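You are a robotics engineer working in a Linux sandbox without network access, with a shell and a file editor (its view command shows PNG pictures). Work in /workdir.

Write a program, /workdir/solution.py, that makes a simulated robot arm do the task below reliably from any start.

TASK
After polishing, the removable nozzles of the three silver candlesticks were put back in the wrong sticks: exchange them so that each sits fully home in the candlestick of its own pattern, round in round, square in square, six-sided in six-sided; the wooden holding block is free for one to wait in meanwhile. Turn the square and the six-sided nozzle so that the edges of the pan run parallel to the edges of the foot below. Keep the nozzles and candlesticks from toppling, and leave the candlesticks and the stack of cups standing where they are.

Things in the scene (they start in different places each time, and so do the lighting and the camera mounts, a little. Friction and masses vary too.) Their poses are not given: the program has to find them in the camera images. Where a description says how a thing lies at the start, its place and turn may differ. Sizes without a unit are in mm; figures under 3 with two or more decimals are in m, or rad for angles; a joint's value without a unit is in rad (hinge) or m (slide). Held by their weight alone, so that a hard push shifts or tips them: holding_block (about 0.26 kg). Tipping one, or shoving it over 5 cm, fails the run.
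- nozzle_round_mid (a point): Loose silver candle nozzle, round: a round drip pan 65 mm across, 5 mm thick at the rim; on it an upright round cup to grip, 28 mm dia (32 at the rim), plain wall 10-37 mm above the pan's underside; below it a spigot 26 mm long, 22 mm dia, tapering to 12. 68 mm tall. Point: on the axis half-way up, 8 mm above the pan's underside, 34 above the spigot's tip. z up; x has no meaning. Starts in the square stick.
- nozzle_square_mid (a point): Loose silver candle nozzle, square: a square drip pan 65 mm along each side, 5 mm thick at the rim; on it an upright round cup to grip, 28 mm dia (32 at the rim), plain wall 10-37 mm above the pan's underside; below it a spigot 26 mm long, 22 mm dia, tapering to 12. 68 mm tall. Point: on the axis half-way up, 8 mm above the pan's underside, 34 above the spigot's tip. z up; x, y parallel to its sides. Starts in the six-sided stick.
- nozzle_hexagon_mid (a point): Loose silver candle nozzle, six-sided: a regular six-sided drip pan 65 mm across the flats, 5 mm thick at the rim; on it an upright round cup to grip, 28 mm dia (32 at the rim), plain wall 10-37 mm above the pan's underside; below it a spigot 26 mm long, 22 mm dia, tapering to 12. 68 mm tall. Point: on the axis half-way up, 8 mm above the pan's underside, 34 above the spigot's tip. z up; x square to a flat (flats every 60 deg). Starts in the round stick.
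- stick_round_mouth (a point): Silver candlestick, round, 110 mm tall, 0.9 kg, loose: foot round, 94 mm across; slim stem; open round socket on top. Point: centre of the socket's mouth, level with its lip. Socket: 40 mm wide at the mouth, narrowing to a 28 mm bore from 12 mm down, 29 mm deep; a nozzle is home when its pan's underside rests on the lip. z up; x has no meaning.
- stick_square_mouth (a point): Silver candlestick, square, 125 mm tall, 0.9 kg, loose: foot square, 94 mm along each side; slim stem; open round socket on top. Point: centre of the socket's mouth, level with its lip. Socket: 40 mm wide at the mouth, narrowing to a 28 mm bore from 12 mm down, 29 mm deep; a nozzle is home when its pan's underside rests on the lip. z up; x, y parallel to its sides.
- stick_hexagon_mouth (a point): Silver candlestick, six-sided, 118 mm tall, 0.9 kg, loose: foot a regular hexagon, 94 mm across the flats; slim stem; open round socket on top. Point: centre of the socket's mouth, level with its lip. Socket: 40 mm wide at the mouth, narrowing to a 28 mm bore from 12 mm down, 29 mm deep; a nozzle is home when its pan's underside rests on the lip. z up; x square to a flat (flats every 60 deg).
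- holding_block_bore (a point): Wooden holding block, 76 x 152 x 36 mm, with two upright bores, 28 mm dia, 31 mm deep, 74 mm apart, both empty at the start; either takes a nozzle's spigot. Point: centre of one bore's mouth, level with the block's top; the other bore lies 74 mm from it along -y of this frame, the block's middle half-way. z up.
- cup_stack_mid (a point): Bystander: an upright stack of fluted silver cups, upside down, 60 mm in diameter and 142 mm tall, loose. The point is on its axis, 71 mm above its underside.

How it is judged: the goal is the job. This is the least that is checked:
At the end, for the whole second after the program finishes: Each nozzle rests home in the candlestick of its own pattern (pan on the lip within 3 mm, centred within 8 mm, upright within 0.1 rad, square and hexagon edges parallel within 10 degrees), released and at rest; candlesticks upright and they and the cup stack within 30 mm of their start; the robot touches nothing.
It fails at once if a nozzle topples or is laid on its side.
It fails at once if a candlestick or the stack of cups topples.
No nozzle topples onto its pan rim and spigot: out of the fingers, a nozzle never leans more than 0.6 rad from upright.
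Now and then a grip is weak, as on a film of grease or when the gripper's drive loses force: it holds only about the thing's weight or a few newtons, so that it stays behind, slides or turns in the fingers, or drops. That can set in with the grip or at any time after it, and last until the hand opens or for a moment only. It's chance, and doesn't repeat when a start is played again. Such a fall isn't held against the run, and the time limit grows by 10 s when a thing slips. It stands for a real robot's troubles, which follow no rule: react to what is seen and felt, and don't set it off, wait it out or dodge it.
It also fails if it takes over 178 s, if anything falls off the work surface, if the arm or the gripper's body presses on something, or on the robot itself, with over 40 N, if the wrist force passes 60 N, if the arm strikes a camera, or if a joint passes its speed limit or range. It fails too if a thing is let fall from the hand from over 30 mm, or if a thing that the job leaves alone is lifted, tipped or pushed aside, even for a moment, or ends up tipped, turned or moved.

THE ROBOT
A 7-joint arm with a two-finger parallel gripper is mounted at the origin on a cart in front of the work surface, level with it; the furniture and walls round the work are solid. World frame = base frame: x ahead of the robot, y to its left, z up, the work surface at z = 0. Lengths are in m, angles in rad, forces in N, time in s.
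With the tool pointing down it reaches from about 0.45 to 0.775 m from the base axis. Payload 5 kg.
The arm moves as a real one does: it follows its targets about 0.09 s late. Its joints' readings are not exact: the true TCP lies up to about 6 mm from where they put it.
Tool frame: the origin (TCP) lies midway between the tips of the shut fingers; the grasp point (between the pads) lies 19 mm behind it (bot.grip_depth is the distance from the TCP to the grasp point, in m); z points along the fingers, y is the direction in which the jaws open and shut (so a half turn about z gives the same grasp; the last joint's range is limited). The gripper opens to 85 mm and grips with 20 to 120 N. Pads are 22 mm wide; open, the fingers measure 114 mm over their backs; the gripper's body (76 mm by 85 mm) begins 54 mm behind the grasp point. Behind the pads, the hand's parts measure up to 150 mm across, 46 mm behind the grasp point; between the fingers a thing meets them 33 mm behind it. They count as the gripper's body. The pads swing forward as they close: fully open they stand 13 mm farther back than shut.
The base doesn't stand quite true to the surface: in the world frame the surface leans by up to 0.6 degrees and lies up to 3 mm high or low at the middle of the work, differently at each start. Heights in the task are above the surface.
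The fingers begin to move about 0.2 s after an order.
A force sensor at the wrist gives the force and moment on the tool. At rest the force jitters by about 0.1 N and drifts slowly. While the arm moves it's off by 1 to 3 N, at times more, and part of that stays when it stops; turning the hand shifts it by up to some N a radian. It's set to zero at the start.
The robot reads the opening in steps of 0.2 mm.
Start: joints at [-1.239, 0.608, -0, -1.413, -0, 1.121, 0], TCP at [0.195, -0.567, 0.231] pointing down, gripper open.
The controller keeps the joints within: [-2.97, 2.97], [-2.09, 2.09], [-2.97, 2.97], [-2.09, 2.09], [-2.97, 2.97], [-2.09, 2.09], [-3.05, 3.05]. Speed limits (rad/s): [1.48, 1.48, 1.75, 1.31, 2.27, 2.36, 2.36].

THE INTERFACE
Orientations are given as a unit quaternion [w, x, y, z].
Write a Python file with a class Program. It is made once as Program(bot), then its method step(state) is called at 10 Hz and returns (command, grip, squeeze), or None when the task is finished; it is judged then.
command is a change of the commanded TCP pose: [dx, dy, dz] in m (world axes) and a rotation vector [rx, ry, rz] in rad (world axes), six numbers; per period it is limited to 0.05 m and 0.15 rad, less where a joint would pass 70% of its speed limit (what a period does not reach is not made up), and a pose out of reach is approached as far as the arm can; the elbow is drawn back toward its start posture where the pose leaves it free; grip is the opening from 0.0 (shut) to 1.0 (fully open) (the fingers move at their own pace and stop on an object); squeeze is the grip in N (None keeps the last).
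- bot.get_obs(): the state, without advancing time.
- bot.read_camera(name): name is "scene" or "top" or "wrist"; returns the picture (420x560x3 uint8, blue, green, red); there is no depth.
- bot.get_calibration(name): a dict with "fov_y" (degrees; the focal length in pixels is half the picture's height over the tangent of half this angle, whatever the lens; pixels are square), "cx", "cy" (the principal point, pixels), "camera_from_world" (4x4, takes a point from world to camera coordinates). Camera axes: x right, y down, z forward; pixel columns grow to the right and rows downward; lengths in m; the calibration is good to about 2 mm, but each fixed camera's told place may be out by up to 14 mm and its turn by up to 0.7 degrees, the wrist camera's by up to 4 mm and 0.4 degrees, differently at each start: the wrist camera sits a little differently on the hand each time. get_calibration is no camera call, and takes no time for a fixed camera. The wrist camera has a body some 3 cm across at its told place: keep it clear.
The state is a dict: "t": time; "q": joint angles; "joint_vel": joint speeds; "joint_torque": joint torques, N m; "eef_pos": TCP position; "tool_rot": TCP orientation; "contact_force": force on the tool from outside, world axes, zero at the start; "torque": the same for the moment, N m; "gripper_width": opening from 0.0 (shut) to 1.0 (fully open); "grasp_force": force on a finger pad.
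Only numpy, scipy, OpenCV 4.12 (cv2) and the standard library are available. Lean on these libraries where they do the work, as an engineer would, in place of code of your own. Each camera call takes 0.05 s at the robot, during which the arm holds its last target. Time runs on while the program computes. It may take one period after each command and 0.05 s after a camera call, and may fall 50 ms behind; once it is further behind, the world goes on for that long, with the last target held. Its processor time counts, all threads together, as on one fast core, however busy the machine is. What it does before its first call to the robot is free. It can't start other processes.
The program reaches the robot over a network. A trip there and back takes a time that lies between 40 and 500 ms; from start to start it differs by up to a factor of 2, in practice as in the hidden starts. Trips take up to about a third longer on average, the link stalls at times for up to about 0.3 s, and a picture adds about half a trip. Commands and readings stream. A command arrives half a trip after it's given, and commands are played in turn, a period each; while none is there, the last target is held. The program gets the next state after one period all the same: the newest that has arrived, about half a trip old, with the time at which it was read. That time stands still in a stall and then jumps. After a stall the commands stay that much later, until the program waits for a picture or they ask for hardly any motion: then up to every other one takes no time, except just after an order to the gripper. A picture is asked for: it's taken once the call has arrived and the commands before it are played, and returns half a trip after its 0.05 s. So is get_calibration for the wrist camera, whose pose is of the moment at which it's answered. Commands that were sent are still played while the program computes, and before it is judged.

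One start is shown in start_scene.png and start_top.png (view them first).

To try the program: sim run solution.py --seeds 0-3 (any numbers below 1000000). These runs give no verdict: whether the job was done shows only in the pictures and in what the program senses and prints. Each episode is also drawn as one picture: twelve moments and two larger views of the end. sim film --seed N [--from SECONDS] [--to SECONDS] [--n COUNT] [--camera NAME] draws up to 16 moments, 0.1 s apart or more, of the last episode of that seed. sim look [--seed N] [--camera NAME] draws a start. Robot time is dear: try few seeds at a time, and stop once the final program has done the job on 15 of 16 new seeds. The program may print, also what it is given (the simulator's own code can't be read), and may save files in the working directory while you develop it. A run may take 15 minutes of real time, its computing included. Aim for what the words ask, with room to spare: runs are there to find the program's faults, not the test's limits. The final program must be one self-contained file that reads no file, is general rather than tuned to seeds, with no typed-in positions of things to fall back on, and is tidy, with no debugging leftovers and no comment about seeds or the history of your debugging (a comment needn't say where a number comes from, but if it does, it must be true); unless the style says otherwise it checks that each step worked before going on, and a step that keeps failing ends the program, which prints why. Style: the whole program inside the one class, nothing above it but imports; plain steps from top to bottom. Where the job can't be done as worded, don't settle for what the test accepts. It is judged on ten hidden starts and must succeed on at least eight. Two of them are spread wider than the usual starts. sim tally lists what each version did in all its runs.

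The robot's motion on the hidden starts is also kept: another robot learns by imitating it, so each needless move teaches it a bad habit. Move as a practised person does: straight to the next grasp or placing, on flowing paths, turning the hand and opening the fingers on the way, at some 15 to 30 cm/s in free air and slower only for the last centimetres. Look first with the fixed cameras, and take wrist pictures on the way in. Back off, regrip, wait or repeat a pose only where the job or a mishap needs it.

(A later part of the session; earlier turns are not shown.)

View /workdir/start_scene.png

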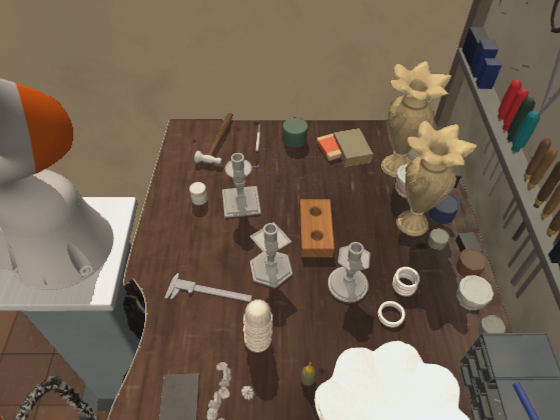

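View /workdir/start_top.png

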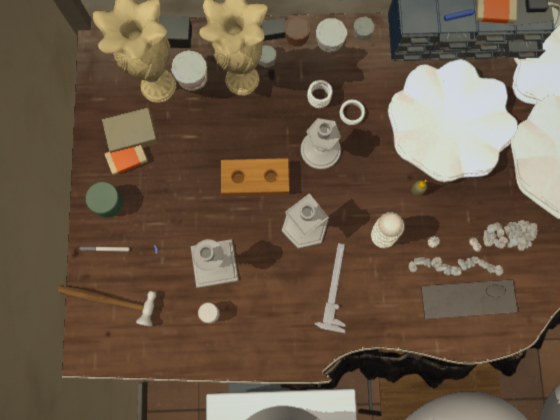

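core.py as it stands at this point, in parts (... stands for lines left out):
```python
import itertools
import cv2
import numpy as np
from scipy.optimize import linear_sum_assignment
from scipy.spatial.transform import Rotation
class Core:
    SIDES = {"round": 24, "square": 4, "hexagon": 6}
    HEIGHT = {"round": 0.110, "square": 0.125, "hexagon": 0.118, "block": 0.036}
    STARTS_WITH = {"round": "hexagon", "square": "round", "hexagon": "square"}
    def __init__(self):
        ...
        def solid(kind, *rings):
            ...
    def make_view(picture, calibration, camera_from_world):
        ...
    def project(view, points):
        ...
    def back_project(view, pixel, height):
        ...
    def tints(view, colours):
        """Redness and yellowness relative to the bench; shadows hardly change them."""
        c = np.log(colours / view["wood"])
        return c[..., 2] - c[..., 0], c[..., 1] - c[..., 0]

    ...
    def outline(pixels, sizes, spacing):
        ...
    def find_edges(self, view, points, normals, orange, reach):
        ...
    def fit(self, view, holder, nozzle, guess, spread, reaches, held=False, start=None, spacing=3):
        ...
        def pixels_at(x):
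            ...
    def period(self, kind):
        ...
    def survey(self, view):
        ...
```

```bash
cd /workdir; cat > solution.py <<'E'
import itertools

import cv2
import numpy as np
from scipy.optimize import linear_sum_assignment
from scipy.spatial.transform import Rotation


class Program:
    """Exchanges the three candle nozzles by way of the holding block.

    A holder (candlestick or block) is kept as [x, y, z, yaw] of its mouth. A nozzle's frame lies
    on its axis, in the pan's underside. The hand's heading is the direction of the tool's x axis,
    which is the side the wrist camera sits on.
    """

    class Failure(Exception):
        """A step that cannot be completed."""

    SIDES = {"round": 24, "square": 4, "hexagon": 6}
    HEIGHT = {"round": 0.110, "square": 0.125, "hexagon": 0.118, "block": 0.036}
    STARTS_WITH = {"round": "hexagon", "square": "round", "hexagon": "square"}

    PERIOD = 0.1
    SPEED = 0.28
    ACCELERATION = 0.6
    OPENING = 0.7
    SQUEEZE = 40.0
    GRIP_HEIGHT = 0.011     # TCP above the pan's underside
    HOVER = 0.062           # from the grasp up to where the wrist picture is taken
    TRIES = 4

    # The hand as balls in the tool frame: x, y, z, radius.
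    HAND = np.array([[0, 0.035, -0.015, 0.015], [0, -0.035, -0.015, 0.015],
                     [0, 0.048, -0.065, 0.024], [0, -0.048, -0.065, 0.024],
                     [0, 0, -0.115, 0.052], [0.075, -0.007, -0.142, 0.024]])
    LOAD = np.array([[0, 0, 0.028, 0.012], [0.033, 0, 0.005, 0.012], [-0.033, 0, 0.005, 0.012],
                     [0, 0.033, 0.005, 0.012], [0, -0.033, 0.005, 0.012]])

    def __init__(self, bot):
        cv2.setNumThreads(1)
        self.bot = bot
        self.holder_shape = {"block": [np.array(list(itertools.product((-0.038, 0.038), (-0.113, 0.039), (-0.036, 0))))]}
        self.nozzle_shape = {None: []}
        for kind in self.SIDES:
            floor = -self.HEIGHT[kind]
            self.holder_shape[kind] = [self.solid(kind, (0.047, floor), (0.047, floor + 0.0045)),
                                       self.solid("round", (0.012, floor + 0.03), (0.021, 0))]
            self.nozzle_shape[kind] = [self.solid(kind, (0.0325, 0.002), (0.0325, 0.005)),
                                       self.solid("round", (0.014, 0.005), (0.016, 0.039), (0.015, 0.042))]
        self.holders = {}
        self.contents = dict(self.STARTS_WITH, block=None)
        self.seats = {}             # per holder, its nozzle's [offset xyz, tilt xy, yaw]
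        self.measured = set()       # holders that the wrist camera has located
        self.camera_from_tool = None
        self.grip = self.OPENING
        self.script = self.job()

    def step(self, state):
        self.state = state
        try:
            command = next(self.script, None)
        except self.Failure as failure:
            print("Stopped:", failure)
            return None
        return None if command is None else (command, self.grip, self.SQUEEZE)

    # ---- The job ----

    def job(self):
        self.read_pose()
        self.survey()
        first = self.plan()
        second, third = self.source_of(first), self.STARTS_WITH[first]
        for source, target in ((first, "block"), (second, first), (third, second), ("block", third)):
            yield from self.transfer(source, target)
        yield from self.follow(self.line(self.position + [0, 0, self.HOVER], self.rotation))
        print("Done: each nozzle is home in its own candlestick.")

    def source_of(self, nozzle):
        return next(holder for holder, held in self.contents.items() if held == nozzle)

    def plan(self):
        """Chooses the block's roomier bore, and the stick to empty first for the shortest tour."""
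        x, y, z, yaw = self.holders["block"]
        bores = [np.array([x, y, z, yaw]), np.array([x + 0.074 * np.sin(yaw), y - 0.074 * np.cos(yaw), z, yaw + np.pi])]
        middle = np.mean([self.holders[kind][:2] for kind in self.SIDES], axis=0)
        self.holders["block"] = max(bores, key=lambda bore: max(self.room_at(bore, h) for h in self.headings(bore))
                                    - 0.05 * np.linalg.norm(bore[:2] - middle))

        def tour(first):
            second, third = self.source_of(first), self.STARTS_WITH[first]
            stops = [self.holders[name][:2] for name in (first, "block", second, first, third, second, "block", third)]
            return np.linalg.norm(np.diff([self.position[:2], *stops], axis=0), axis=1).sum()
        return min(self.SIDES, key=tour)

    def transfer(self, source, target):
        nozzle = self.contents[source]
        for _ in range(self.TRIES):
            if not (yield from self.pick(source, target)):
                continue
            self.contents[source] = None
            if (yield from self.carry(nozzle, target)) and (yield from self.place(nozzle, target)):
                if self.check_home(target):
                    return
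                source = target
            else:
                raise self.Failure("lost")
        raise self.Failure(f"the {nozzle} nozzle could not be brought to the {target} holder")

    def pick(self, source, target):
        """Grips the cup of the nozzle in a holder; tells whether the fingers hold it."""
        self.grip = self.OPENING
        rotation = self.downward(self.pick_heading(source, target))
        above = self.holders[source][:3] + self.seats[source][:3] + [0, 0, self.GRIP_HEIGHT + self.HOVER]
        if source in self.measured:
            grasp = above - [0, 0, self.HOVER]
            yield from self.follow(self.arc(grasp, rotation, 0.045), slow=True)
        else:
            yield from self.follow(self.arc(above + [0, 0, 0 if self.measured else 0.02], rotation))
            yield from self.locate(source)
            grasp = self.holders[source][:3] + self.seats[source][:3] + [0, 0, self.GRIP_HEIGHT]
            yield from self.follow(self.descent(grasp, rotation, 0.035), slow=True)
        self.grip = 0.0
        for _ in range(20):
            yield np.zeros(6)
            if self.state["grasp_force"] > 3 and self.state["gripper_width"] < 0.45 or self.state["gripper_width"] < 0.2:
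                break
        self.in_hand = (self.rotation.inv().apply([0, 0, -self.GRIP_HEIGHT]),
                        self.rotation.inv() * Rotation.from_euler("z", self.seats[source][5]))
        return self.holding()

    def holding(self):
        return 0.25 < self.state["gripper_width"] < 0.5

    def carry(self, nozzle, target):
        """Brings the nozzle above its holder, turned to fit; tells whether it is still held."""
        position, rotation = self.seated_pose(nozzle, target, choose=True)
        path = self.arc(position + [0, 0, self.HOVER], rotation, loaded=True)
        return (yield from self.follow(path, stop=lambda: not self.holding()))

    def place(self, nozzle, target):
        """Measures nozzle and holder in one picture, lowers the one into the other and lets go."""
        yield from self.locate_held(nozzle, target)
        position, rotation = self.seated_pose(nozzle, target)
        yield from self.follow(self.descent(position + [0, 0, 0.002], rotation, 0.03), slow=True)
        for _ in range(3):
            yield np.zeros(6)
        f0 = self.state["contact_force"][2]
        for _ in range(16):
            yield self.command(self.position - [0, 0, 0.0003], self.rotation)
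            print("   ", np.round((self.state["eef_pos"] - position) * 1e3, 2), np.round(self.state["contact_force"], 1))
            if self.state["contact_force"][2] - f0 > 3:
                break
        for _ in range(3):
            yield np.zeros(6)
        print("   ", np.round((self.position - position) * 1e3, 2), np.round((self.state["eef_pos"] - position) * 1e3, 2), np.round(self.state["contact_force"], 1))
        self.grip = self.OPENING
        for _ in range(4):
            yield np.zeros(6)
        self.contents[target] = nozzle
        self.seats[target] = np.r_[np.zeros(5), self.yaw_of(rotation * self.in_hand[1])]
        return True

    def check_home(self, holder):
        """Tells whether the released nozzle sits flat, centred and, in its own stick, parallel."""
        nozzle = self.contents[holder]
        for _ in range(self.TRIES):
            x = self.search(self.wrist_view(), holder, nozzle, np.r_[self.holders[holder], self.seats[holder]],
                            [0.001, 0.001, 0.0005, 0.02, 0.002, 0.002, 0.001, 0.02, 0.02, 0.2])
            if x is not None:
                self.holders[holder], self.seats[holder] = x[:4], x[4:]
                turn = self.wrap(x[9] - x[3], nozzle) if nozzle == holder else 0
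                return np.hypot(*x[4:6]) < 0.006 and x[6] < 0.003 and np.hypot(*x[7:9]) < 0.08 and abs(turn) < 0.09
        raise self.Failure(f"the {nozzle} nozzle is not seen in the {holder} holder")

    # ---- Hand poses ----

    @staticmethod
    def downward(heading):
        return Rotation.from_euler("xz", [np.pi, heading])

    @staticmethod
    def yaw_of(rotation):
        x, y, _ = rotation.apply([1, 0, 0])
        return np.arctan2(y, x)

    def pitch(self, kind):
        return 2 * np.pi / self.SIDES[kind]

    def wrap(self, angle, kind):
        """The least turn that does for a pan of this kind what the given one does."""
        return 0.0 if kind == "round" else angle - self.pitch(kind) * np.round(angle / self.pitch(kind))

    @staticmethod
    def heading_range(place):
        """Keeps the last joint in range and the camera off the tall things at the back of the bench."""
        low = max(np.arctan2(place[1], place[0]) - 2.85, -2.8)
        return low, -max(np.arccos(np.clip((0.71 - place[0]) / 0.075, -0.2, 1)), 0.3)

    def headings(self, place):
        return np.linspace(*self.heading_range(place), 25)

    def room_at(self, place, heading):
        grasp = place[:3] + [0, 0, self.GRIP_HEIGHT]
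        return min(0.035, self.clearance(grasp[None], self.downward([heading][0]), self.HAND, skip=place))

    def free_heading(self, holder, wish):
        place = self.holders[holder]
        options = np.r_[np.clip(wish, *self.heading_range(place)), self.headings(place)]
        return max(options, key=lambda h: self.room_at(place, h) - 0.005 * abs(h - wish))

    def pick_heading(self, source, target):
        """Near the present heading, yet leaving the last joint room for the turn that follows."""
        nozzle, wish = self.contents[source], self.yaw_of(self.rotation)
        turn = self.wrap(self.holders[target][3] - self.seats[source][5], nozzle) if nozzle == target else 0
        low, high = self.heading_range(self.holders[target])
        return self.free_heading(source, np.clip(wish + turn, low + 0.1, high - 0.1) - turn)

    def seated_pose(self, nozzle, holder, choose=False):
        """The hand's pose with the held nozzle home in the holder."""
        offset, attitude = self.in_hand
        mouth, heading = self.holders[holder], self.yaw_of(self.rotation)
        yaw = self.yaw_of(self.rotation * attitude)
        if nozzle == holder != "round":
            turns = self.wrap(mouth[3] - yaw, nozzle) + self.pitch(nozzle) * np.array([0, -1, 1])
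            low, high = self.heading_range(mouth)
            yaw += min(turns, key=lambda t: abs(t) + 100 * max(0, low - 0.12 - heading - t, heading + t - high - 0.12))
        elif choose:
            yaw += self.free_heading(holder, heading) - heading
        rotation = Rotation.from_euler("z", yaw) * attitude.inv()
        return mouth[:3] - rotation.apply(offset), rotation

    # ---- Paths and motion ----

    def clearance(self, positions, rotations, balls, skip=None):
        """Least gap between the hand, at the given poses, and the upright cylinders that stand for things."""
        things = [self.clutter]
        for name, (x, y, z, _) in self.holders.items():
            if skip is None or np.hypot(x - skip[0], y - skip[1]) > 0.02:
                things.append([[x, y, z + 0.005, 0.046]] + [[x, y, z + 0.042, 0.016]] * bool(self.contents[name]))
        things = np.vstack(things)
        centres = (positions[:, None] + balls[:, :3] @ np.swapaxes(rotations.as_matrix(), -1, -2))[:, :, None]
        beside = np.linalg.norm(centres[..., :2] - things[:, :2], axis=-1) - things[:, 3]
        gaps = np.hypot(np.maximum(beside, 0), np.maximum(centres[..., 2] - things[:, 2], 0))
        return (gaps - balls[:, 3:]).min()

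    def turning(self, rotation, progress):
        """Orientations from the present one to the given one, eased in and out."""
        u = np.clip(progress, 0, 1)
        return Rotation.from_rotvec(np.outer(u * u * (3 - 2 * u), (rotation * self.rotation.inv()).as_rotvec())) * self.rotation

    def line(self, position, rotation):
        u = np.linspace(0, 1, 40)
        return self.position + np.outer(u, position - self.position), self.turning(rotation, u)

    def descent(self, position, rotation, straight):
        """Down to a pose, lined up with it for the last stretch."""
        u = np.linspace(0, 1, 60)
        gap = position - self.position
        progress = np.clip(u / max(0.2, 1 + straight / min(gap[2], -1e-3)), 0, 1)
        ease = progress * progress * (3 - 2 * progress)
        return self.position + np.c_[np.outer(ease, gap[:2]), u * gap[2]], self.turning(rotation, progress)

    def arc(self, position, rotation, straight=0.0, loaded=False):
        """Straight up out of a holder, over whatever is in the way, and down to a pose."""
        near = any(np.linalg.norm(self.position - mouth[:3]) < 0.03 for mouth in self.holders.values())
        start, end = self.position + [0, 0, 0.036 * near], position + [0, 0, straight]
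        balls = np.vstack([self.HAND, self.LOAD]) if loaded else self.HAND
        span = np.linalg.norm((end - start)[:2])
        u = np.linspace(0, 1, 60)[:, None]
        rotations = self.turning(rotation, u[:, 0] * 1.3 - 0.15)
        away = np.minimum(np.linalg.norm(np.outer(u * u * (3 - 2 * u), (end - start)[:2]), axis=1),
                          np.linalg.norm(np.outer(1 - u * u * (3 - 2 * u), (end - start)[:2]), axis=1)) > 0.04
        for rise in np.arange(0, 0.2, 0.015):
            first = max(start[2] + near * min(0.05, span / 2), end[2] * near) + rise
            second = max(end[2] + (straight > 0) * min(0.05, span / 2), start[2] * (straight > 0 or end[2] < start[2])) + rise
            curve = ((1 - u) ** 3 * start + 3 * u * (1 - u) ** 2 * np.r_[start[:2], first]
                     + 3 * u * u * (1 - u) * np.r_[end[:2], second] + u ** 3 * end)
            if not away.any() or self.clearance(curve[away], rotations[away], balls) > 0.018:
                break
        points = np.vstack([np.linspace(self.position, start, 12)[:-1], curve, np.linspace(end, position, 20)[1:]])
        return points, rotations[np.clip(np.arange(len(points)) - 11, 0, 59)]

    def follow(self, path, slow=False, stop=None):
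        """Runs along a path within the speed limits; brakes and tells False if stop() comes true."""
        points, rotations = path
        turns = (rotations * rotations[0].inv()).as_rotvec()
        poses = np.c_[points, 0.22 * turns]
        poses = poses[np.r_[True, np.linalg.norm(np.diff(poses, axis=0), axis=1) > 1e-7]]
        along = np.r_[0, np.cumsum(np.linalg.norm(np.diff(poses, axis=0), axis=1))]
        if along[-1] < 1e-4:
            return True
        s = np.linspace(0, along[-1], int(along[-1] / 0.002) + 5)
        poses = np.column_stack([np.interp(s, along, column) for column in poses.T])
        bend = np.linalg.norm(np.gradient(np.gradient(poses[:, :3], s, axis=0), s, axis=0), axis=1)
        elbow = 2 * np.arccos(np.minimum(np.linalg.norm(poses[:, :3] - [0, 0, 0.061], axis=1) / 0.82, 1))
        limit = np.min([np.full(len(s), self.SPEED), np.sqrt(1.0 / (bend + 1e-6)),
                        0.75 / (np.abs(np.gradient(elbow, s)) + 1e-6),
                        0.03 + (3.0 if slow else 10.0) * (s[-1] - s)], axis=0)
        limit[[0, -1]] = 0
        speed = np.sqrt((limit ** 2 + 2 * self.ACCELERATION * np.abs(s[:, None] - s)).min(axis=1))
        times = np.r_[0, np.cumsum(2 * np.diff(s) / (speed[1:] + speed[:-1]))]
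        ticks = np.linspace(0, times[-1], int(np.ceil(times[-1] / self.PERIOD)) + 1)[1:]
        for pose in np.column_stack([np.interp(ticks, times, column) for column in poses.T]):
            command = self.command(pose[:3], Rotation.from_rotvec(pose[3:] / 0.22) * rotations[0])
            yield command
            if stop and stop():
                return False
        return True

    def command(self, position, rotation):
        change = np.r_[position - self.position, (rotation * self.rotation.inv()).as_rotvec()]
        self.position, self.rotation = position, rotation
        return change

    def read_pose(self):
        self.state = self.bot.get_obs()
        self.position = np.array(self.state["eef_pos"], float)
        self.rotation = Rotation.from_quat(self.state["tool_rot"], scalar_first=True)

    # ---- Finding things ----

    def survey(self):
        """Finds the holders and the bulky clutter in the top camera's picture."""
        calibration = self.bot.get_calibration("top")
        for _ in range(self.TRIES):
            view = self.make_view(self.bot.read_camera("top"), calibration, calibration["camera_from_world"])
            red, yellow = self.tints(view, cv2.GaussianBlur(view["image"], (0, 0), 1))
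            scale = view["focal"] / np.linalg.inv(view["pose"])[2, 3]
            found = {**self.find_sticks(view, red < -0.28, scale), **self.find_block(view, yellow > 0.2, scale)}
            if len(found) == 4:
                break
        else:
            raise self.Failure(f"the top camera shows only these holders: {list(found)}")
        self.holders = {name: x[:4] for name, x in found.items()}
        self.seats = {name: x[4:] for name, x in found.items()}
        bright = (red < -0.15) & (view["image"][..., 2] > 1.4 * view["wood"][2])
        radius = cv2.distanceTransform(bright.astype(np.uint8), cv2.DIST_L2, 5)[::6, ::6] / scale
        rows, columns = np.nonzero((radius > 0.02) & (radius < 0.036))
        places = np.array([self.back_project(view, pixel, 0.1) for pixel in 6 * np.c_[columns, rows]]).reshape(-1, 3)
        apart = np.min([np.linalg.norm(places[:, :2] - self.holders[kind][:2], axis=1) for kind in self.SIDES], axis=0)
        self.clutter = np.c_[places[:, :2], np.full(len(places), 0.145), radius[rows, columns]][(apart > 0.06) & (apart < 0.4)]

    def find_sticks(self, view, silver, scale):
        """Tries each stick's outline on each silver patch of about its size, within reach."""
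        radius = cv2.distanceTransform(silver.astype(np.uint8), cv2.DIST_L2, 5)
        peaks = (radius == cv2.dilate(radius, np.ones((21, 21)))) & (radius > 0.038 * scale) & (radius < 0.07 * scale)
        spots = cv2.connectedComponentsWithStats(cv2.dilate(peaks.astype(np.uint8), np.ones((9, 9))))[3][1:]
        places = [p for p in (self.back_project(view, spot, 0.03) for spot in spots) if p[0] > 0.25 and np.hypot(*p[:2]) < 0.85]
        kinds, fits, scores = list(self.SIDES), {}, np.zeros((len(places), 3))
        for (i, place), (j, kind) in itertools.product(enumerate(places), enumerate(kinds)):
            nozzle = self.STARTS_WITH[kind]
            tries = [self.fit(view, kind, nozzle, np.r_[place[:2], self.HEIGHT[kind], foot, np.zeros(5), pan],
                              [0.01, 0.01, 0.01, 1, 0, 0, 0, 0, 0, 1], (7, 5, 3, 2), spacing=2)
                     for foot in self.start_yaws(kind) for pan in self.start_yaws(nozzle)]
            fits[i, j] = max(tries, key=lambda fit: fit["share"])
            scores[i, j] = fits[i, j]["share"]
        return {kinds[j]: fits[i, j]["x"] for i, j in zip(*linear_sum_assignment(-scores)) if scores[i, j] > 0.55}

    def find_block(self, view, orange, scale):
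        mask = cv2.morphologyEx(orange.astype(np.uint8), cv2.MORPH_OPEN, np.ones((7, 7)))
        tries = []
        for contour in cv2.findContours(mask, cv2.RETR_EXTERNAL, cv2.CHAIN_APPROX_SIMPLE)[0]:
            if 0.5 < cv2.contourArea(contour) / scale ** 2 / (0.076 * 0.152) < 2:
                box = np.array([self.back_project(view, p, 0.03) for p in cv2.boxPoints(cv2.minAreaRect(contour))])
                along = max(box[1] - box[0], box[2] - box[1], key=np.linalg.norm)
                bore = box.mean(axis=0) + 0.037 * along / np.linalg.norm(along)
                guess = np.r_[bore[:2], self.HEIGHT["block"], np.arctan2(-along[0], along[1]), np.zeros(6)]
                tries.append(self.fit(view, "block", None, guess, [0.01, 0.01, 0.01, 1] + [0] * 6, (7, 4, 2), spacing=2))
        best = max(tries, key=lambda fit: fit["share"], default=None)
        return {"block": best["x"]} if best and best["share"] > 0.4 else {}

    def start_yaws(self, kind):
        return [0] if kind == "round" else [0, self.pitch(kind) / 2]

    def locate(self, holder):
        """Measures a holder and the nozzle in it from above."""
        nozzle = self.contents[holder]
        yield np.zeros(6)
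        for _ in range(self.TRIES):
            x = self.search(self.wrist_view(), holder, nozzle, np.r_[self.holders[holder], self.seats[holder]],
                            [0.02, 0.02, 0.01, 0.2, 0.002, 0.002, 0, 0, 0, 0.5], wide=True)
            if x is not None:
                self.seats[holder] = x[4:]
                return self.note(holder, x[:4])
        raise self.Failure(f"the wrist camera does not find the {nozzle} nozzle in the {holder} holder")

    def locate_held(self, nozzle, holder):
        """Measures how the nozzle sits in the fingers, and the empty holder below it."""
        known = holder in self.measured
        spread = [0.002, 0.002, 0.0004, 0.03] if known else [0.01, 0.01, 0.005, 0.1]
        yield np.zeros(6)
        for _ in range(self.TRIES):
            view = self.wrist_view()
            guess = np.r_[self.holders[holder], self.position + self.rotation.apply(self.in_hand[0]),
                          (self.rotation * self.in_hand[1]).as_euler("zyx")[::-1]]
            x = self.search(view, holder, nozzle, guess, spread + [0.002, 0.002, 0.003, 0.01, 0.01, 0.2], held=True)
            if x is not None:
                self.in_hand = (self.rotation.inv().apply(x[4:7] - self.position),
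                                self.rotation.inv() * Rotation.from_euler("zyx", x[:6:-1]))
                return self.note(holder, x[:4])
        raise self.Failure(f"the wrist camera does not find the held {nozzle} nozzle above the {holder} holder")

    def note(self, holder, mouth):
        """Keeps a measured mouth. The first one also gives the top camera's error for the others."""
        if not self.measured:
            shift = mouth[:3] - self.holders[holder][:3]
            self.clutter[:, :2] += shift[:2]
            for name in self.holders:
                self.holders[name] = np.r_[self.holders[name][:2] + shift[:2],
                                           self.HEIGHT[name] + mouth[2] - self.HEIGHT[holder], self.holders[name][3]]
        self.holders[holder] = mouth
        self.measured.add(holder)

    def search(self, view, holder, nozzle, guess, spread, wide=False, held=False):
        """Fits from several starts, the likeliest first; gives the pose, or None if none convinces."""
        steps = (0, -0.018, 0.018) if wide else (0,)
        shifts = sorted(itertools.product(steps, steps), key=np.linalg.norm)
        best = None
        for shift, turn, reaches in itertools.product(shifts, self.start_yaws(nozzle), ((8, 5, 3, 2), (22, 15, 9, 5, 3, 2))):
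            fit = self.fit(view, holder, nozzle, guess, spread, reaches, held, guess + np.r_[shift, np.zeros(7), turn])
            if best is None or fit["score"] > best["score"]:
                best = fit
            if best["purity"] > 0.9 and best["support"] > 40:
                break
        return best["x"] if best["purity"] > 0.75 and best["support"] > 20 else None

    # ---- Cameras ----

    def wrist_view(self):
        picture = self.bot.read_camera("wrist")
        self.read_pose()
        world_from_tool = np.eye(4)
        world_from_tool[:3, :3], world_from_tool[:3, 3] = self.rotation.as_matrix(), self.position
        if self.camera_from_tool is None:
            self.lens = self.bot.get_calibration("wrist")
            self.camera_from_tool = self.lens["camera_from_world"] @ world_from_tool
            self.correct_mount(self.make_view(picture, self.lens, self.camera_from_tool))
        return self.make_view(picture, self.lens, self.camera_from_tool @ np.linalg.inv(world_from_tool))

    def correct_mount(self, view):
        """Shifts the wrist camera until the grey strips on the sides of the pads appear where they are."""
        half = self.state["gripper_width"] * 0.085 / 2
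        rows = []       # y and z on a strip's border, and the step from there into the strip
        for side in (-1, 1):
            rows += [(side * (half + 0.0016), z, side * 0.0005, 0) for z in np.linspace(-0.013, -0.039, 12)]
            rows += [(side * (half + 0.0065), z, -side * 0.0005, 0) for z in np.linspace(-0.024, -0.039, 8)]
            rows += [(side * (half + y), -0.009, 0, -0.0012) for y in (0.003, 0.004, 0.005)]
            rows += [(side * (half + y), -0.0428, 0, 0.0012) for y in (0.0045, 0.005, 0.0055)]
        rows = np.array(rows)
        border, inward = np.c_[np.full(len(rows), 0.011), rows[:, :2]], np.c_[np.zeros(len(rows)), rows[:, 2:]]
        brightness = np.log(cv2.GaussianBlur(view["image"][..., 0], (0, 0), 1))
        shift = np.zeros(3)
        for step, count in ((0.0008, 7), (0.0002, 4)):
            options = shift + step * np.array(list(itertools.product(range(-count, count + 1), repeat=3)))
            light, dark = (cv2.remap(brightness, self.project(view, options[:, None] + points).astype(np.float32), None, cv2.INTER_LINEAR)
                           for points in (border + inward, border - inward))
            contrast = (light - dark).mean(axis=1)
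            shift = options[contrast.argmax()]
        if contrast.max() < 0.3:
            raise self.Failure("the wrist camera does not show the finger pads")
        self.camera_from_tool[:3, 3] += self.camera_from_tool[:3, :3] @ shift

    @staticmethod
    def make_view(picture, calibration, camera_from_world):
        image = picture.astype(np.float32) + 4
        small = cv2.resize(image, None, fx=0.25, fy=0.25, interpolation=cv2.INTER_AREA)
        redness = np.log(small[..., 2] / small[..., 0])
        wooden = (redness > 0.35) & (redness < 0.9)
        return {"image": image, "pose": camera_from_world,
                "focal": picture.shape[0] / 2 / np.tan(np.radians(calibration["fov_y"]) / 2),
                "centre": np.array([calibration["cx"], calibration["cy"]]),
                "wood": np.median(small[wooden], axis=0) if wooden.any() else np.ones(3)}

    @staticmethod
    def project(view, points):
        seen = points @ view["pose"][:3, :3].T + view["pose"][:3, 3]
        return seen[..., :2] / seen[..., 2:] * view["focal"] + view["centre"]

    @staticmethod
    def back_project(view, pixel, height):
        turn, shift = view["pose"][:3, :3], view["pose"][:3, 3]
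        eye, ray = -shift @ turn, np.r_[(pixel - view["centre"]) / view["focal"], 1] @ turn
        return eye + ray * (height - eye[2]) / ray[2]

    @staticmethod
    def tints(view, colours):
        """Redness and yellowness relative to the bench; shadows hardly change them."""
        ratio = np.log(colours / view["wood"])
        return ratio[..., 2] - ratio[..., 0], ratio[..., 1] - ratio[..., 0]

    # ---- Outline fitting ----

    def solid(self, kind, *rings):
        """Corners of a convex part, from (half width, height) pairs."""
        count = self.SIDES[kind]
        angles = (np.arange(count) + 0.5) * self.pitch(kind)
        corners = np.c_[np.cos(angles), np.sin(angles)] / (1 if kind == "round" else np.cos(np.pi / count))
        return np.vstack([np.c_[corners * half, np.full(count, z)] for half, z in rings])

    def fit(self, view, holder, nozzle, guess, spread, reaches, held=False, start=None, spacing=3):
        """Fits the joint silhouette of a holder and a nozzle to a picture.

        The pose is the holder's [x, y, z, yaw], then the nozzle's [x, y, z, tilt x, tilt y, yaw], its
        place being relative to the mouth unless it is held. The spread is the guess's uncertainty,
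        zero for what is fixed; the reaches are how many pixels each round looks for edges.
        """
        shapes = self.holder_shape[holder] + self.nozzle_shape[nozzle]
        sizes, holder_parts = [len(shape) for shape in shapes], len(self.holder_shape[holder])
        corners, split = np.vstack(shapes), sum(sizes[:holder_parts])

        def pixels_at(x):
            turns = Rotation.from_euler("zyx", [[x[3], 0, 0], x[:6:-1]]).as_matrix()
            return self.project(view, np.vstack([corners[:split] @ turns[0].T + x[:3],
                                                 corners[split:] @ turns[1].T + x[4:7] + (0 if held else x[:3])]))

        x, free = np.array(guess if start is None else start, float), np.flatnonzero(spread)
        spread = np.asarray(spread, float)[free]
        for reach in reaches:
            pixels = pixels_at(x)
            a, b, share, normals, parts, points = self.outline(pixels, sizes, spacing)
            offset, found, bare = self.find_edges(view, points, normals, (parts == 0) & (holder == "block"), reach)
            moves = np.array([pixels_at(x + 1e-5 * np.eye(10)[i]) - pixels for i in free]) / 1e-5
            slope = ((moves[:, a] * share + moves[:, b] * (1 - share)) * normals).sum(axis=2).T * spread
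            pull, change = (guess - x)[free] / spread, np.zeros(len(free))
            for scale in (reach, reach / 2, reach / 4):
                weighted = slope.T * found / (1 + ((offset - slope @ change) / scale) ** 2) / max(1, reach / 3) ** 2
                change = np.linalg.solve(weighted @ slope + np.eye(len(free)), weighted @ offset + pull)
            x[free] += change * spread
        match = found / (1 + ((offset - slope @ change) / 1.0) ** 4)
        agree, disagree = match.sum(), (found | bare).sum() - match.sum()
        return {"x": x, "share": match.mean(), "score": agree - disagree, "purity": agree / (agree + disagree + 1e-9),
                "support": min(match[parts < holder_parts].sum(), match[parts >= holder_parts].sum())}

    @staticmethod
    def outline(pixels, sizes, spacing):
        """Samples the silhouette of a union of convex parts, each sample lying between two corners."""
        starts, hulls, samples = np.r_[0, np.cumsum(sizes)], [], []
        for part, (low, high) in enumerate(zip(starts, starts[1:])):
            a = low + cv2.convexHull(pixels[low:high].astype(np.float32), returnPoints=False)[:, 0]
            b = np.r_[a[1:], a[0]]
            side = pixels[b] - pixels[a]
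            length = np.hypot(*side.T) + 1e-9
            normal, ends = side[:, ::-1] * [1, -1] / length[:, None], np.cumsum(length)
            along = np.arange(spacing / 2, min(ends[-1], 2000), spacing)
            i = np.searchsorted(ends, along)
            hulls.append((normal, (pixels[a] * normal).sum(axis=1)))
            samples.append((a[i], b[i], ((ends[i] - along) / length[i])[:, None], normal[i], np.full(len(i), part)))
        a, b, share, normals, parts = map(np.concatenate, zip(*samples))
        points = pixels[a] * share + pixels[b] * (1 - share)
        outer = np.all([(parts == part) | ((points @ normal.T - level).max(axis=1) > 1)
                        for part, (normal, level) in enumerate(hulls)], axis=0)
        return [values[outer] for values in (a, b, share, normals, parts, points)]

    def find_edges(self, view, points, normals, orange, reach):
        """Per sample: the offset to the edge of a silver (or orange) thing, whether there is such an
        edge, and whether bare bench shows where the thing should be."""
        steps = np.arange(-reach - 3, reach + 3.1, 0.5)
        grid = (points[:, None] + normals[:, None] * steps[:, None]).astype(np.float32)
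        colours = cv2.remap(view["image"], grid, None, cv2.INTER_LINEAR, borderMode=cv2.BORDER_REPLICATE)
        red, yellow = self.tints(view, colours)
        silver, block = np.clip(-red / 0.45, 0, 1), np.clip(yellow / 0.25, 0, 1.2)
        finger = colours.max(axis=2) < 0.6 * view["wood"][2]
        thing = np.where(orange[:, None], block, silver)
        drop = thing[:, 2:-10] - thing[:, 10:-2]
        drop *= np.where(orange[:, None], silver[:, 12:] < 0.5, ~finger[:, :-12])
        best, row = (drop - 0.2 * np.abs(steps[6:-6]) / reach).argmax(axis=1), np.arange(len(points))
        # A mix of channels that is zero for the background, lit or shaded, tells each pixel's cover.
        near = colours[row[:, None], best[:, None] + np.arange(13)]
        other = np.where(orange[:, None], near[..., 1], near[..., 2])
        mix = near[..., 0] - other * near[:, -1:, 0] / other[:, -1:]
        cover = np.clip(mix / (mix[:, :2].mean(axis=1, keepdims=True) + 1e-6), 0, 1)
        framed = np.all((points > 3) & (points < np.array(view["image"].shape[1::-1]) - 4), axis=1)
        bare = (thing[:, 4] < 0.4) & (silver[:, 4] < 0.4) & ~finger[:, 4]
        return steps[best] - 0.25 + 0.5 * cover.sum(axis=1), framed & (drop[row, best] > 0.45), framed & bare
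E
cat > devtail.py <<'E'

import pickle as _pk, time as _tm
_Base = Program
class Program(_Base):
    def __init__(s, bot):
        super().__init__(bot); s._log=[]; s._fits=[]; s._pics=[]; s._id=None
        np.set_printoptions(precision=1,suppress=True,linewidth=200)
    def make_view(s, picture, cal, T):
        v=_Base.make_view(picture,cal,T); v['i']=len(s._pics); s._pics.append((picture,cal,np.array(T),s.state)); return v
    def step(s, st):
        try: r=super().step(st)
        except Exception:
            import traceback; print(traceback.format_exc()); r=None
        s._log.append((st,s.position.copy(),s.grip))
        if r is None:
            n='data/r%d.pkl'%int(_tm.time()*1e3); print('DUMP',n); _pk.dump((s._log,s._fits,s._pics),open(n,'wb'))
        return r
    def survey(s):
        super().survey(); print({k:(v*[1e3,1e3,1e3,57.3]).round().tolist() for k,v in s.holders.items()},len(s.clutter))
    def correct_mount(s,v):
        a=s.camera_from_tool.copy(); super().correct_mount(v); print('mount',(s.camera_from_tool-a)[:3,3]@a[:3,:3]*1e3)
    def fit(s,*a,**k):
        f=super().fit(*a,**k); s._last=getattr(s,'_last',[])+[f]; return f
    def search(s,view,holder,nozzle,guess,spread,*a,**k):
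        s._last=[]; t=_tm.process_time(); x=super().search(view,holder,nozzle,guess,spread,*a,**k); t=_tm.process_time()-t
        f=max(s._last,key=lambda f:f['score']); held=k.get('held',False)
        s._fits.append((view['i'],holder,nozzle,guess,spread,held,f,x is not None))
        print('%5.1f %-7s %-7s %s n%d %3.0fms pur %.2f sup %3.0f h %4.0f'%(s.state['t'],holder,nozzle,'held' if held else 'seat',len(s._last),t*1e3,f['purity'],f['support'],57.3*s.yaw_of(s.rotation)),'d',(f['x']-guess)*[1e3,1e3,1e3,57.3,1e3,1e3,1e3,57.3,57.3,57.3],
              '' if held else 'seat %s turn %.1f'%(f['x'][4:9]*[1e3,1e3,1e3,57.3,57.3],57.3*s.wrap(f['x'][9]-f['x'][3],nozzle) if nozzle==holder else 0))
        return x
E
cat > go.sh <<'E'
cat solution.py devtail.py > dev.py; sim run dev.py --seeds $1 > last.txt 2>&1; cat last.txt
awk '/^seed [0-9]+: /{s=$2;sub(":","",s)} /DUMP/{system("mv "$2" data/run"s".pkl")}' last.txt
E
cat > show.py <<'E'
import sys,pickle,cv2,numpy as np
from solution import *
P=Program(None);l,fits,pics=pickle.load(open(f'data/run{sys.argv[1]}.pkl','rb'));o=[]
for i,h,n,g,sp,held,f,ok in fits:
    im,cal,T,st=pics[i];v=P.make_view(im,cal,T);im=im.copy();fe=P.find_edges
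    def spy(view,p,nr,org,reach):
        r=fe(view,p,nr,org,reach)
        for q,e,fo,b in zip(p,*r):
            cv2.circle(im,tuple(int(a) for a in q.round()),1,(0,255,0) if fo and abs(e)<1 else (0,200,255) if fo else (0,0,255) if b else (255,0,0),-1)
        return r
    P.find_edges=spy;P.fit(v,h,n,f['x'],[1e-9]*10,(2,),held);P.find_edges=fe
    cv2.putText(im,'%.1f %s'%(st['t'],ok),(60,20),0,.6,(255,255,255),2);o.append(im[:,50:520])
o+=[o[0]*0]*(-len(o)%4)
cv2.imwrite('m1.png',np.vstack([np.hstack(o[k:k+4]) for k in range(0,len(o),4)]))
E
bash go.sh 0; python3 show.py 0
```

View /workdir/m1.png

```text
seed 0: ran (40.46 s, 0.12 s of it while the program computed)
  peaks (forces smoothed over 0.04 s; joint_speed as a share of its limit): {'wrist_N': 35.7, 'joint_speed': 0.53}
  printed:
    {'hexagon': [664.0, -124.0, 127.0, 14.0], 'round': [561.0, 1.0, 118.0, -0.0], 'square': [467.0, 183.0, 134.0, 27.0], 'block': [600.0, 213.0, 27.0, -174.0]} 108
    mount [ 0.   1.8 -2.2]
      3.6 round   hexagon seat n1   8ms pur 1.00 sup  69 h  -71 d [-6.9  0.  -1.7  3.5 -0.2 -1.   0.   0.   0.   1.2] seat [-0.2 -1.   0.   0.   0. ] turn 0.0
      7.6 block   hexagon held n4  51ms pur 0.98 sup  38 h  -33 d [-6.7 -4.3  1.4  0.6  0.4  0.  -1.3  0.   0.  -1.5] 
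        [ 0. -0.  2.] [-0.8  0.1 -1.1]
        [ 0. -0.  2.] [-0.7  0.1 -1. ]
        [ 0.  -0.   1.9] [-0.8  0.3 -1. ]
        [ 0.  -0.   1.6] [-0.7 -0.1 -1. ]
        [ 0.  -0.   1.3] [-0.6 -0.1 -0.8]
        [ 0. -0.  1.] [-0.5 -0.  -0.9]
        [ 0.  -0.   0.7] [-0.8 -0.  -1.1]
        [ 0.  -0.   0.4] [-0.6 -0.2 -0.7]
        [ 0.  -0.   0.1] [-0.7 -0.3 -0.8]
        [ 0.  -0.  -0.2] [-0.7 -0.1 -1. ]
        [ 0.  -0.  -0.5] [-0.8 -0.1 -0.9]
        [ 0.1  0.  -0.8] [-1.9 -1.1  4.8]
        [ 0.   0.  -1.6] [ 0.2  0.1 -0.9] [-5.9 -2.5 20.4]
     11.0 block   hexagon seat n4  52ms pur 0.96 sup  23 h  -33 d [-0.3  0.1 -0.4 -0.1  0.6 -0.5 -0.1  0.2  0.1  5.5] seat [ 0.6 -0.5 -0.1  0.2  0.1] turn 0.0
     12.8 square  round   seat n1   8ms pur 0.99 sup  67 h  -33 d [-2.4 -0.7 -0.5  0.6 -0.2 -1.2  0.   0.   0.  -1.1] seat [-0.2 -1.2  0.   0.   0. ] turn 0.0
     16.2 round   round   held n1  12ms pur 0.96 sup  87 h  -33 d [-0.7  0.5 -0.2 -0.1  0.1  0.2 -0.8  0.6  0.3 -2.7] 
        [-0.  0.  2.] [-0.9 -0.5 -1. ]
        [0. 0. 2.] [-0.8 -0.6 -1.3]
        [0.  0.  1.9] [-0.8 -0.3 -1.2]
        [0.  0.  1.6] [-0.8  0.2 -1. ]
        [0.  0.  1.3] [-0.9  0.2 -1. ]
        [0. 0. 1.] [-0.6  0.2 -0.8]
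        [0.  0.  0.7] [-0.5 -0.1 -0.9]
        [0.  0.  0.4] [-0.7 -0.  -1.1]
        [0.  0.  0.1] [-0.2 -0.2 -0.9]
        [ 0.   0.  -0.2] [-0.4 -0.2 -1. ]
        [ 0.   0.  -0.5] [-0.7 -0.4 -0.8]
        [ 0.   0.  -0.8] [-0.9 -0.1 -0.5]
        [ 0.   0.  -1.1] [-0.5 -0.1 -1. ]
        [ 0.1  0.  -1.4] [-0.8 -0.6  1.9]
        [ 0.1 -0.  -1.5] [-1.7 -1.4  8. ]
        [ 0.   0.  -2.5] [ 0.3 -0.1 -1.8] [-5.5 -2.5 23.8]
     19.9 round   round   seat n1  11ms pur 0.93 sup  93 h  -33 d [-0.1 -0.2 -0.5 -0.   0.7  0.2 -0.7  0.8 -0.1 -2. ] seat [ 0.7  0.2 -0.7  0.8 -0.1] turn 0.0
     21.7 hexagon square  seat n1  10ms pur 1.00 sup  84 h  -46 d [ 0.9  1.4 -0.8  0.3 -0.4 -1.   0.   0.   0.   0.8] seat [-0.4 -1.   0.   0.   0. ] turn 0.0
     25.7 square  square  held n1   8ms pur 0.97 sup 114 h  -24 d [ 0.2  0.1 -0.1  0.  -0.3  0.4 -1.1  0.6  0.5 -0.1] 
        [-0.  -0.   2.1] [-0.9 -0.2 -1.2]
        [ 0. -0.  2.] [-1.  -0.3 -1.2]
        [ 0. -0.  2.] [-1.   0.2 -0.8]
        [ 0. -0.  2.] [-0.7 -0.1 -0.7]
        [ 0.  -0.   1.9] [-1.   0.1 -0.8]
        [ 0.  -0.   1.6] [-0.7 -0.  -0.8]
        [ 0.  -0.   1.3] [-1.1  0.1 -0.9]
        [ 0. -0.  1.] [-1.  -0.1 -1.1]
        [ 0.  -0.   0.7] [-1.1 -0.  -1. ]
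        [ 0.  -0.   0.4] [-1.1 -0.2 -0.8]
        [ 0.  -0.   0.1] [-1.  -0.1 -0.6]
        [ 0.  -0.  -0.2] [-1.   0.2 -1. ]
        [ 0.1 -0.  -0.5] [-0.9 -1.   2.6]
        [ 0.   0.  -1.9] [ 0.3 -0.1 -0.9] [-4.5 -5.2 25.5]
     29.5 square  square  seat n1  12ms pur 0.97 sup 103 h  -24 d [-0.  -0.2 -0.1  0.   0.2  0.4 -0.5  0.6  0.3 -0.2] seat [ 0.2  0.4 -0.5  0.6  0.3] turn -0.2
     35.0 hexagon hexagon held n1   8ms pur 0.97 sup  89 h  -95 d [ 0.5 -0.5 -0.1 -0.1  0.2  1.3 -1.   0.9 -0.3 -4.4] 
        [-0.  0.  2.] [ 0.4  0.1 -0.6]
        [0. 0. 2.] [ 0.6  0.2 -0.7]
        [0.  0.  1.9] [ 0.5  0.2 -0.7]
        [0.  0.  1.6] [ 0.3  0.3 -0.7]
        [0.  0.  1.3] [ 0.1  0.2 -1. ]
        [0. 0. 1.] [ 0.1 -0.  -0.9]
        [0.  0.  0.7] [ 0.   0.  -0.8]
        [0.  0.  0.4] [ 0.2  0.2 -0.8]
        [0.  0.  0.1] [ 0.5  0.1 -0.8]
        [ 0.   0.  -0.2] [-0.1 -0.4  1.8]
        [ 0.1 -0.1 -0.3] [-0.8 -1.3  5.6]
        [ 0.   0.  -1.3] [ 0.2 -0.3 -0.7] [-2.1 -2.7 13.3]
     38.3 hexagon hexagon seat n1   8ms pur 0.96 sup  96 h  -91 d [-0.1 -0.  -0.3 -0.   0.4  0.1 -0.1  0.7 -0.3  0.1] seat [ 0.4  0.1 -0.1  0.7 -0.3] turn 0.1
    Done: each nozzle is home in its own candlestick.
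    DUMP data/r1799224834424.pkl
seed 0 drawn, picture: /workdir/pics/film_5_0.png
1 run
```

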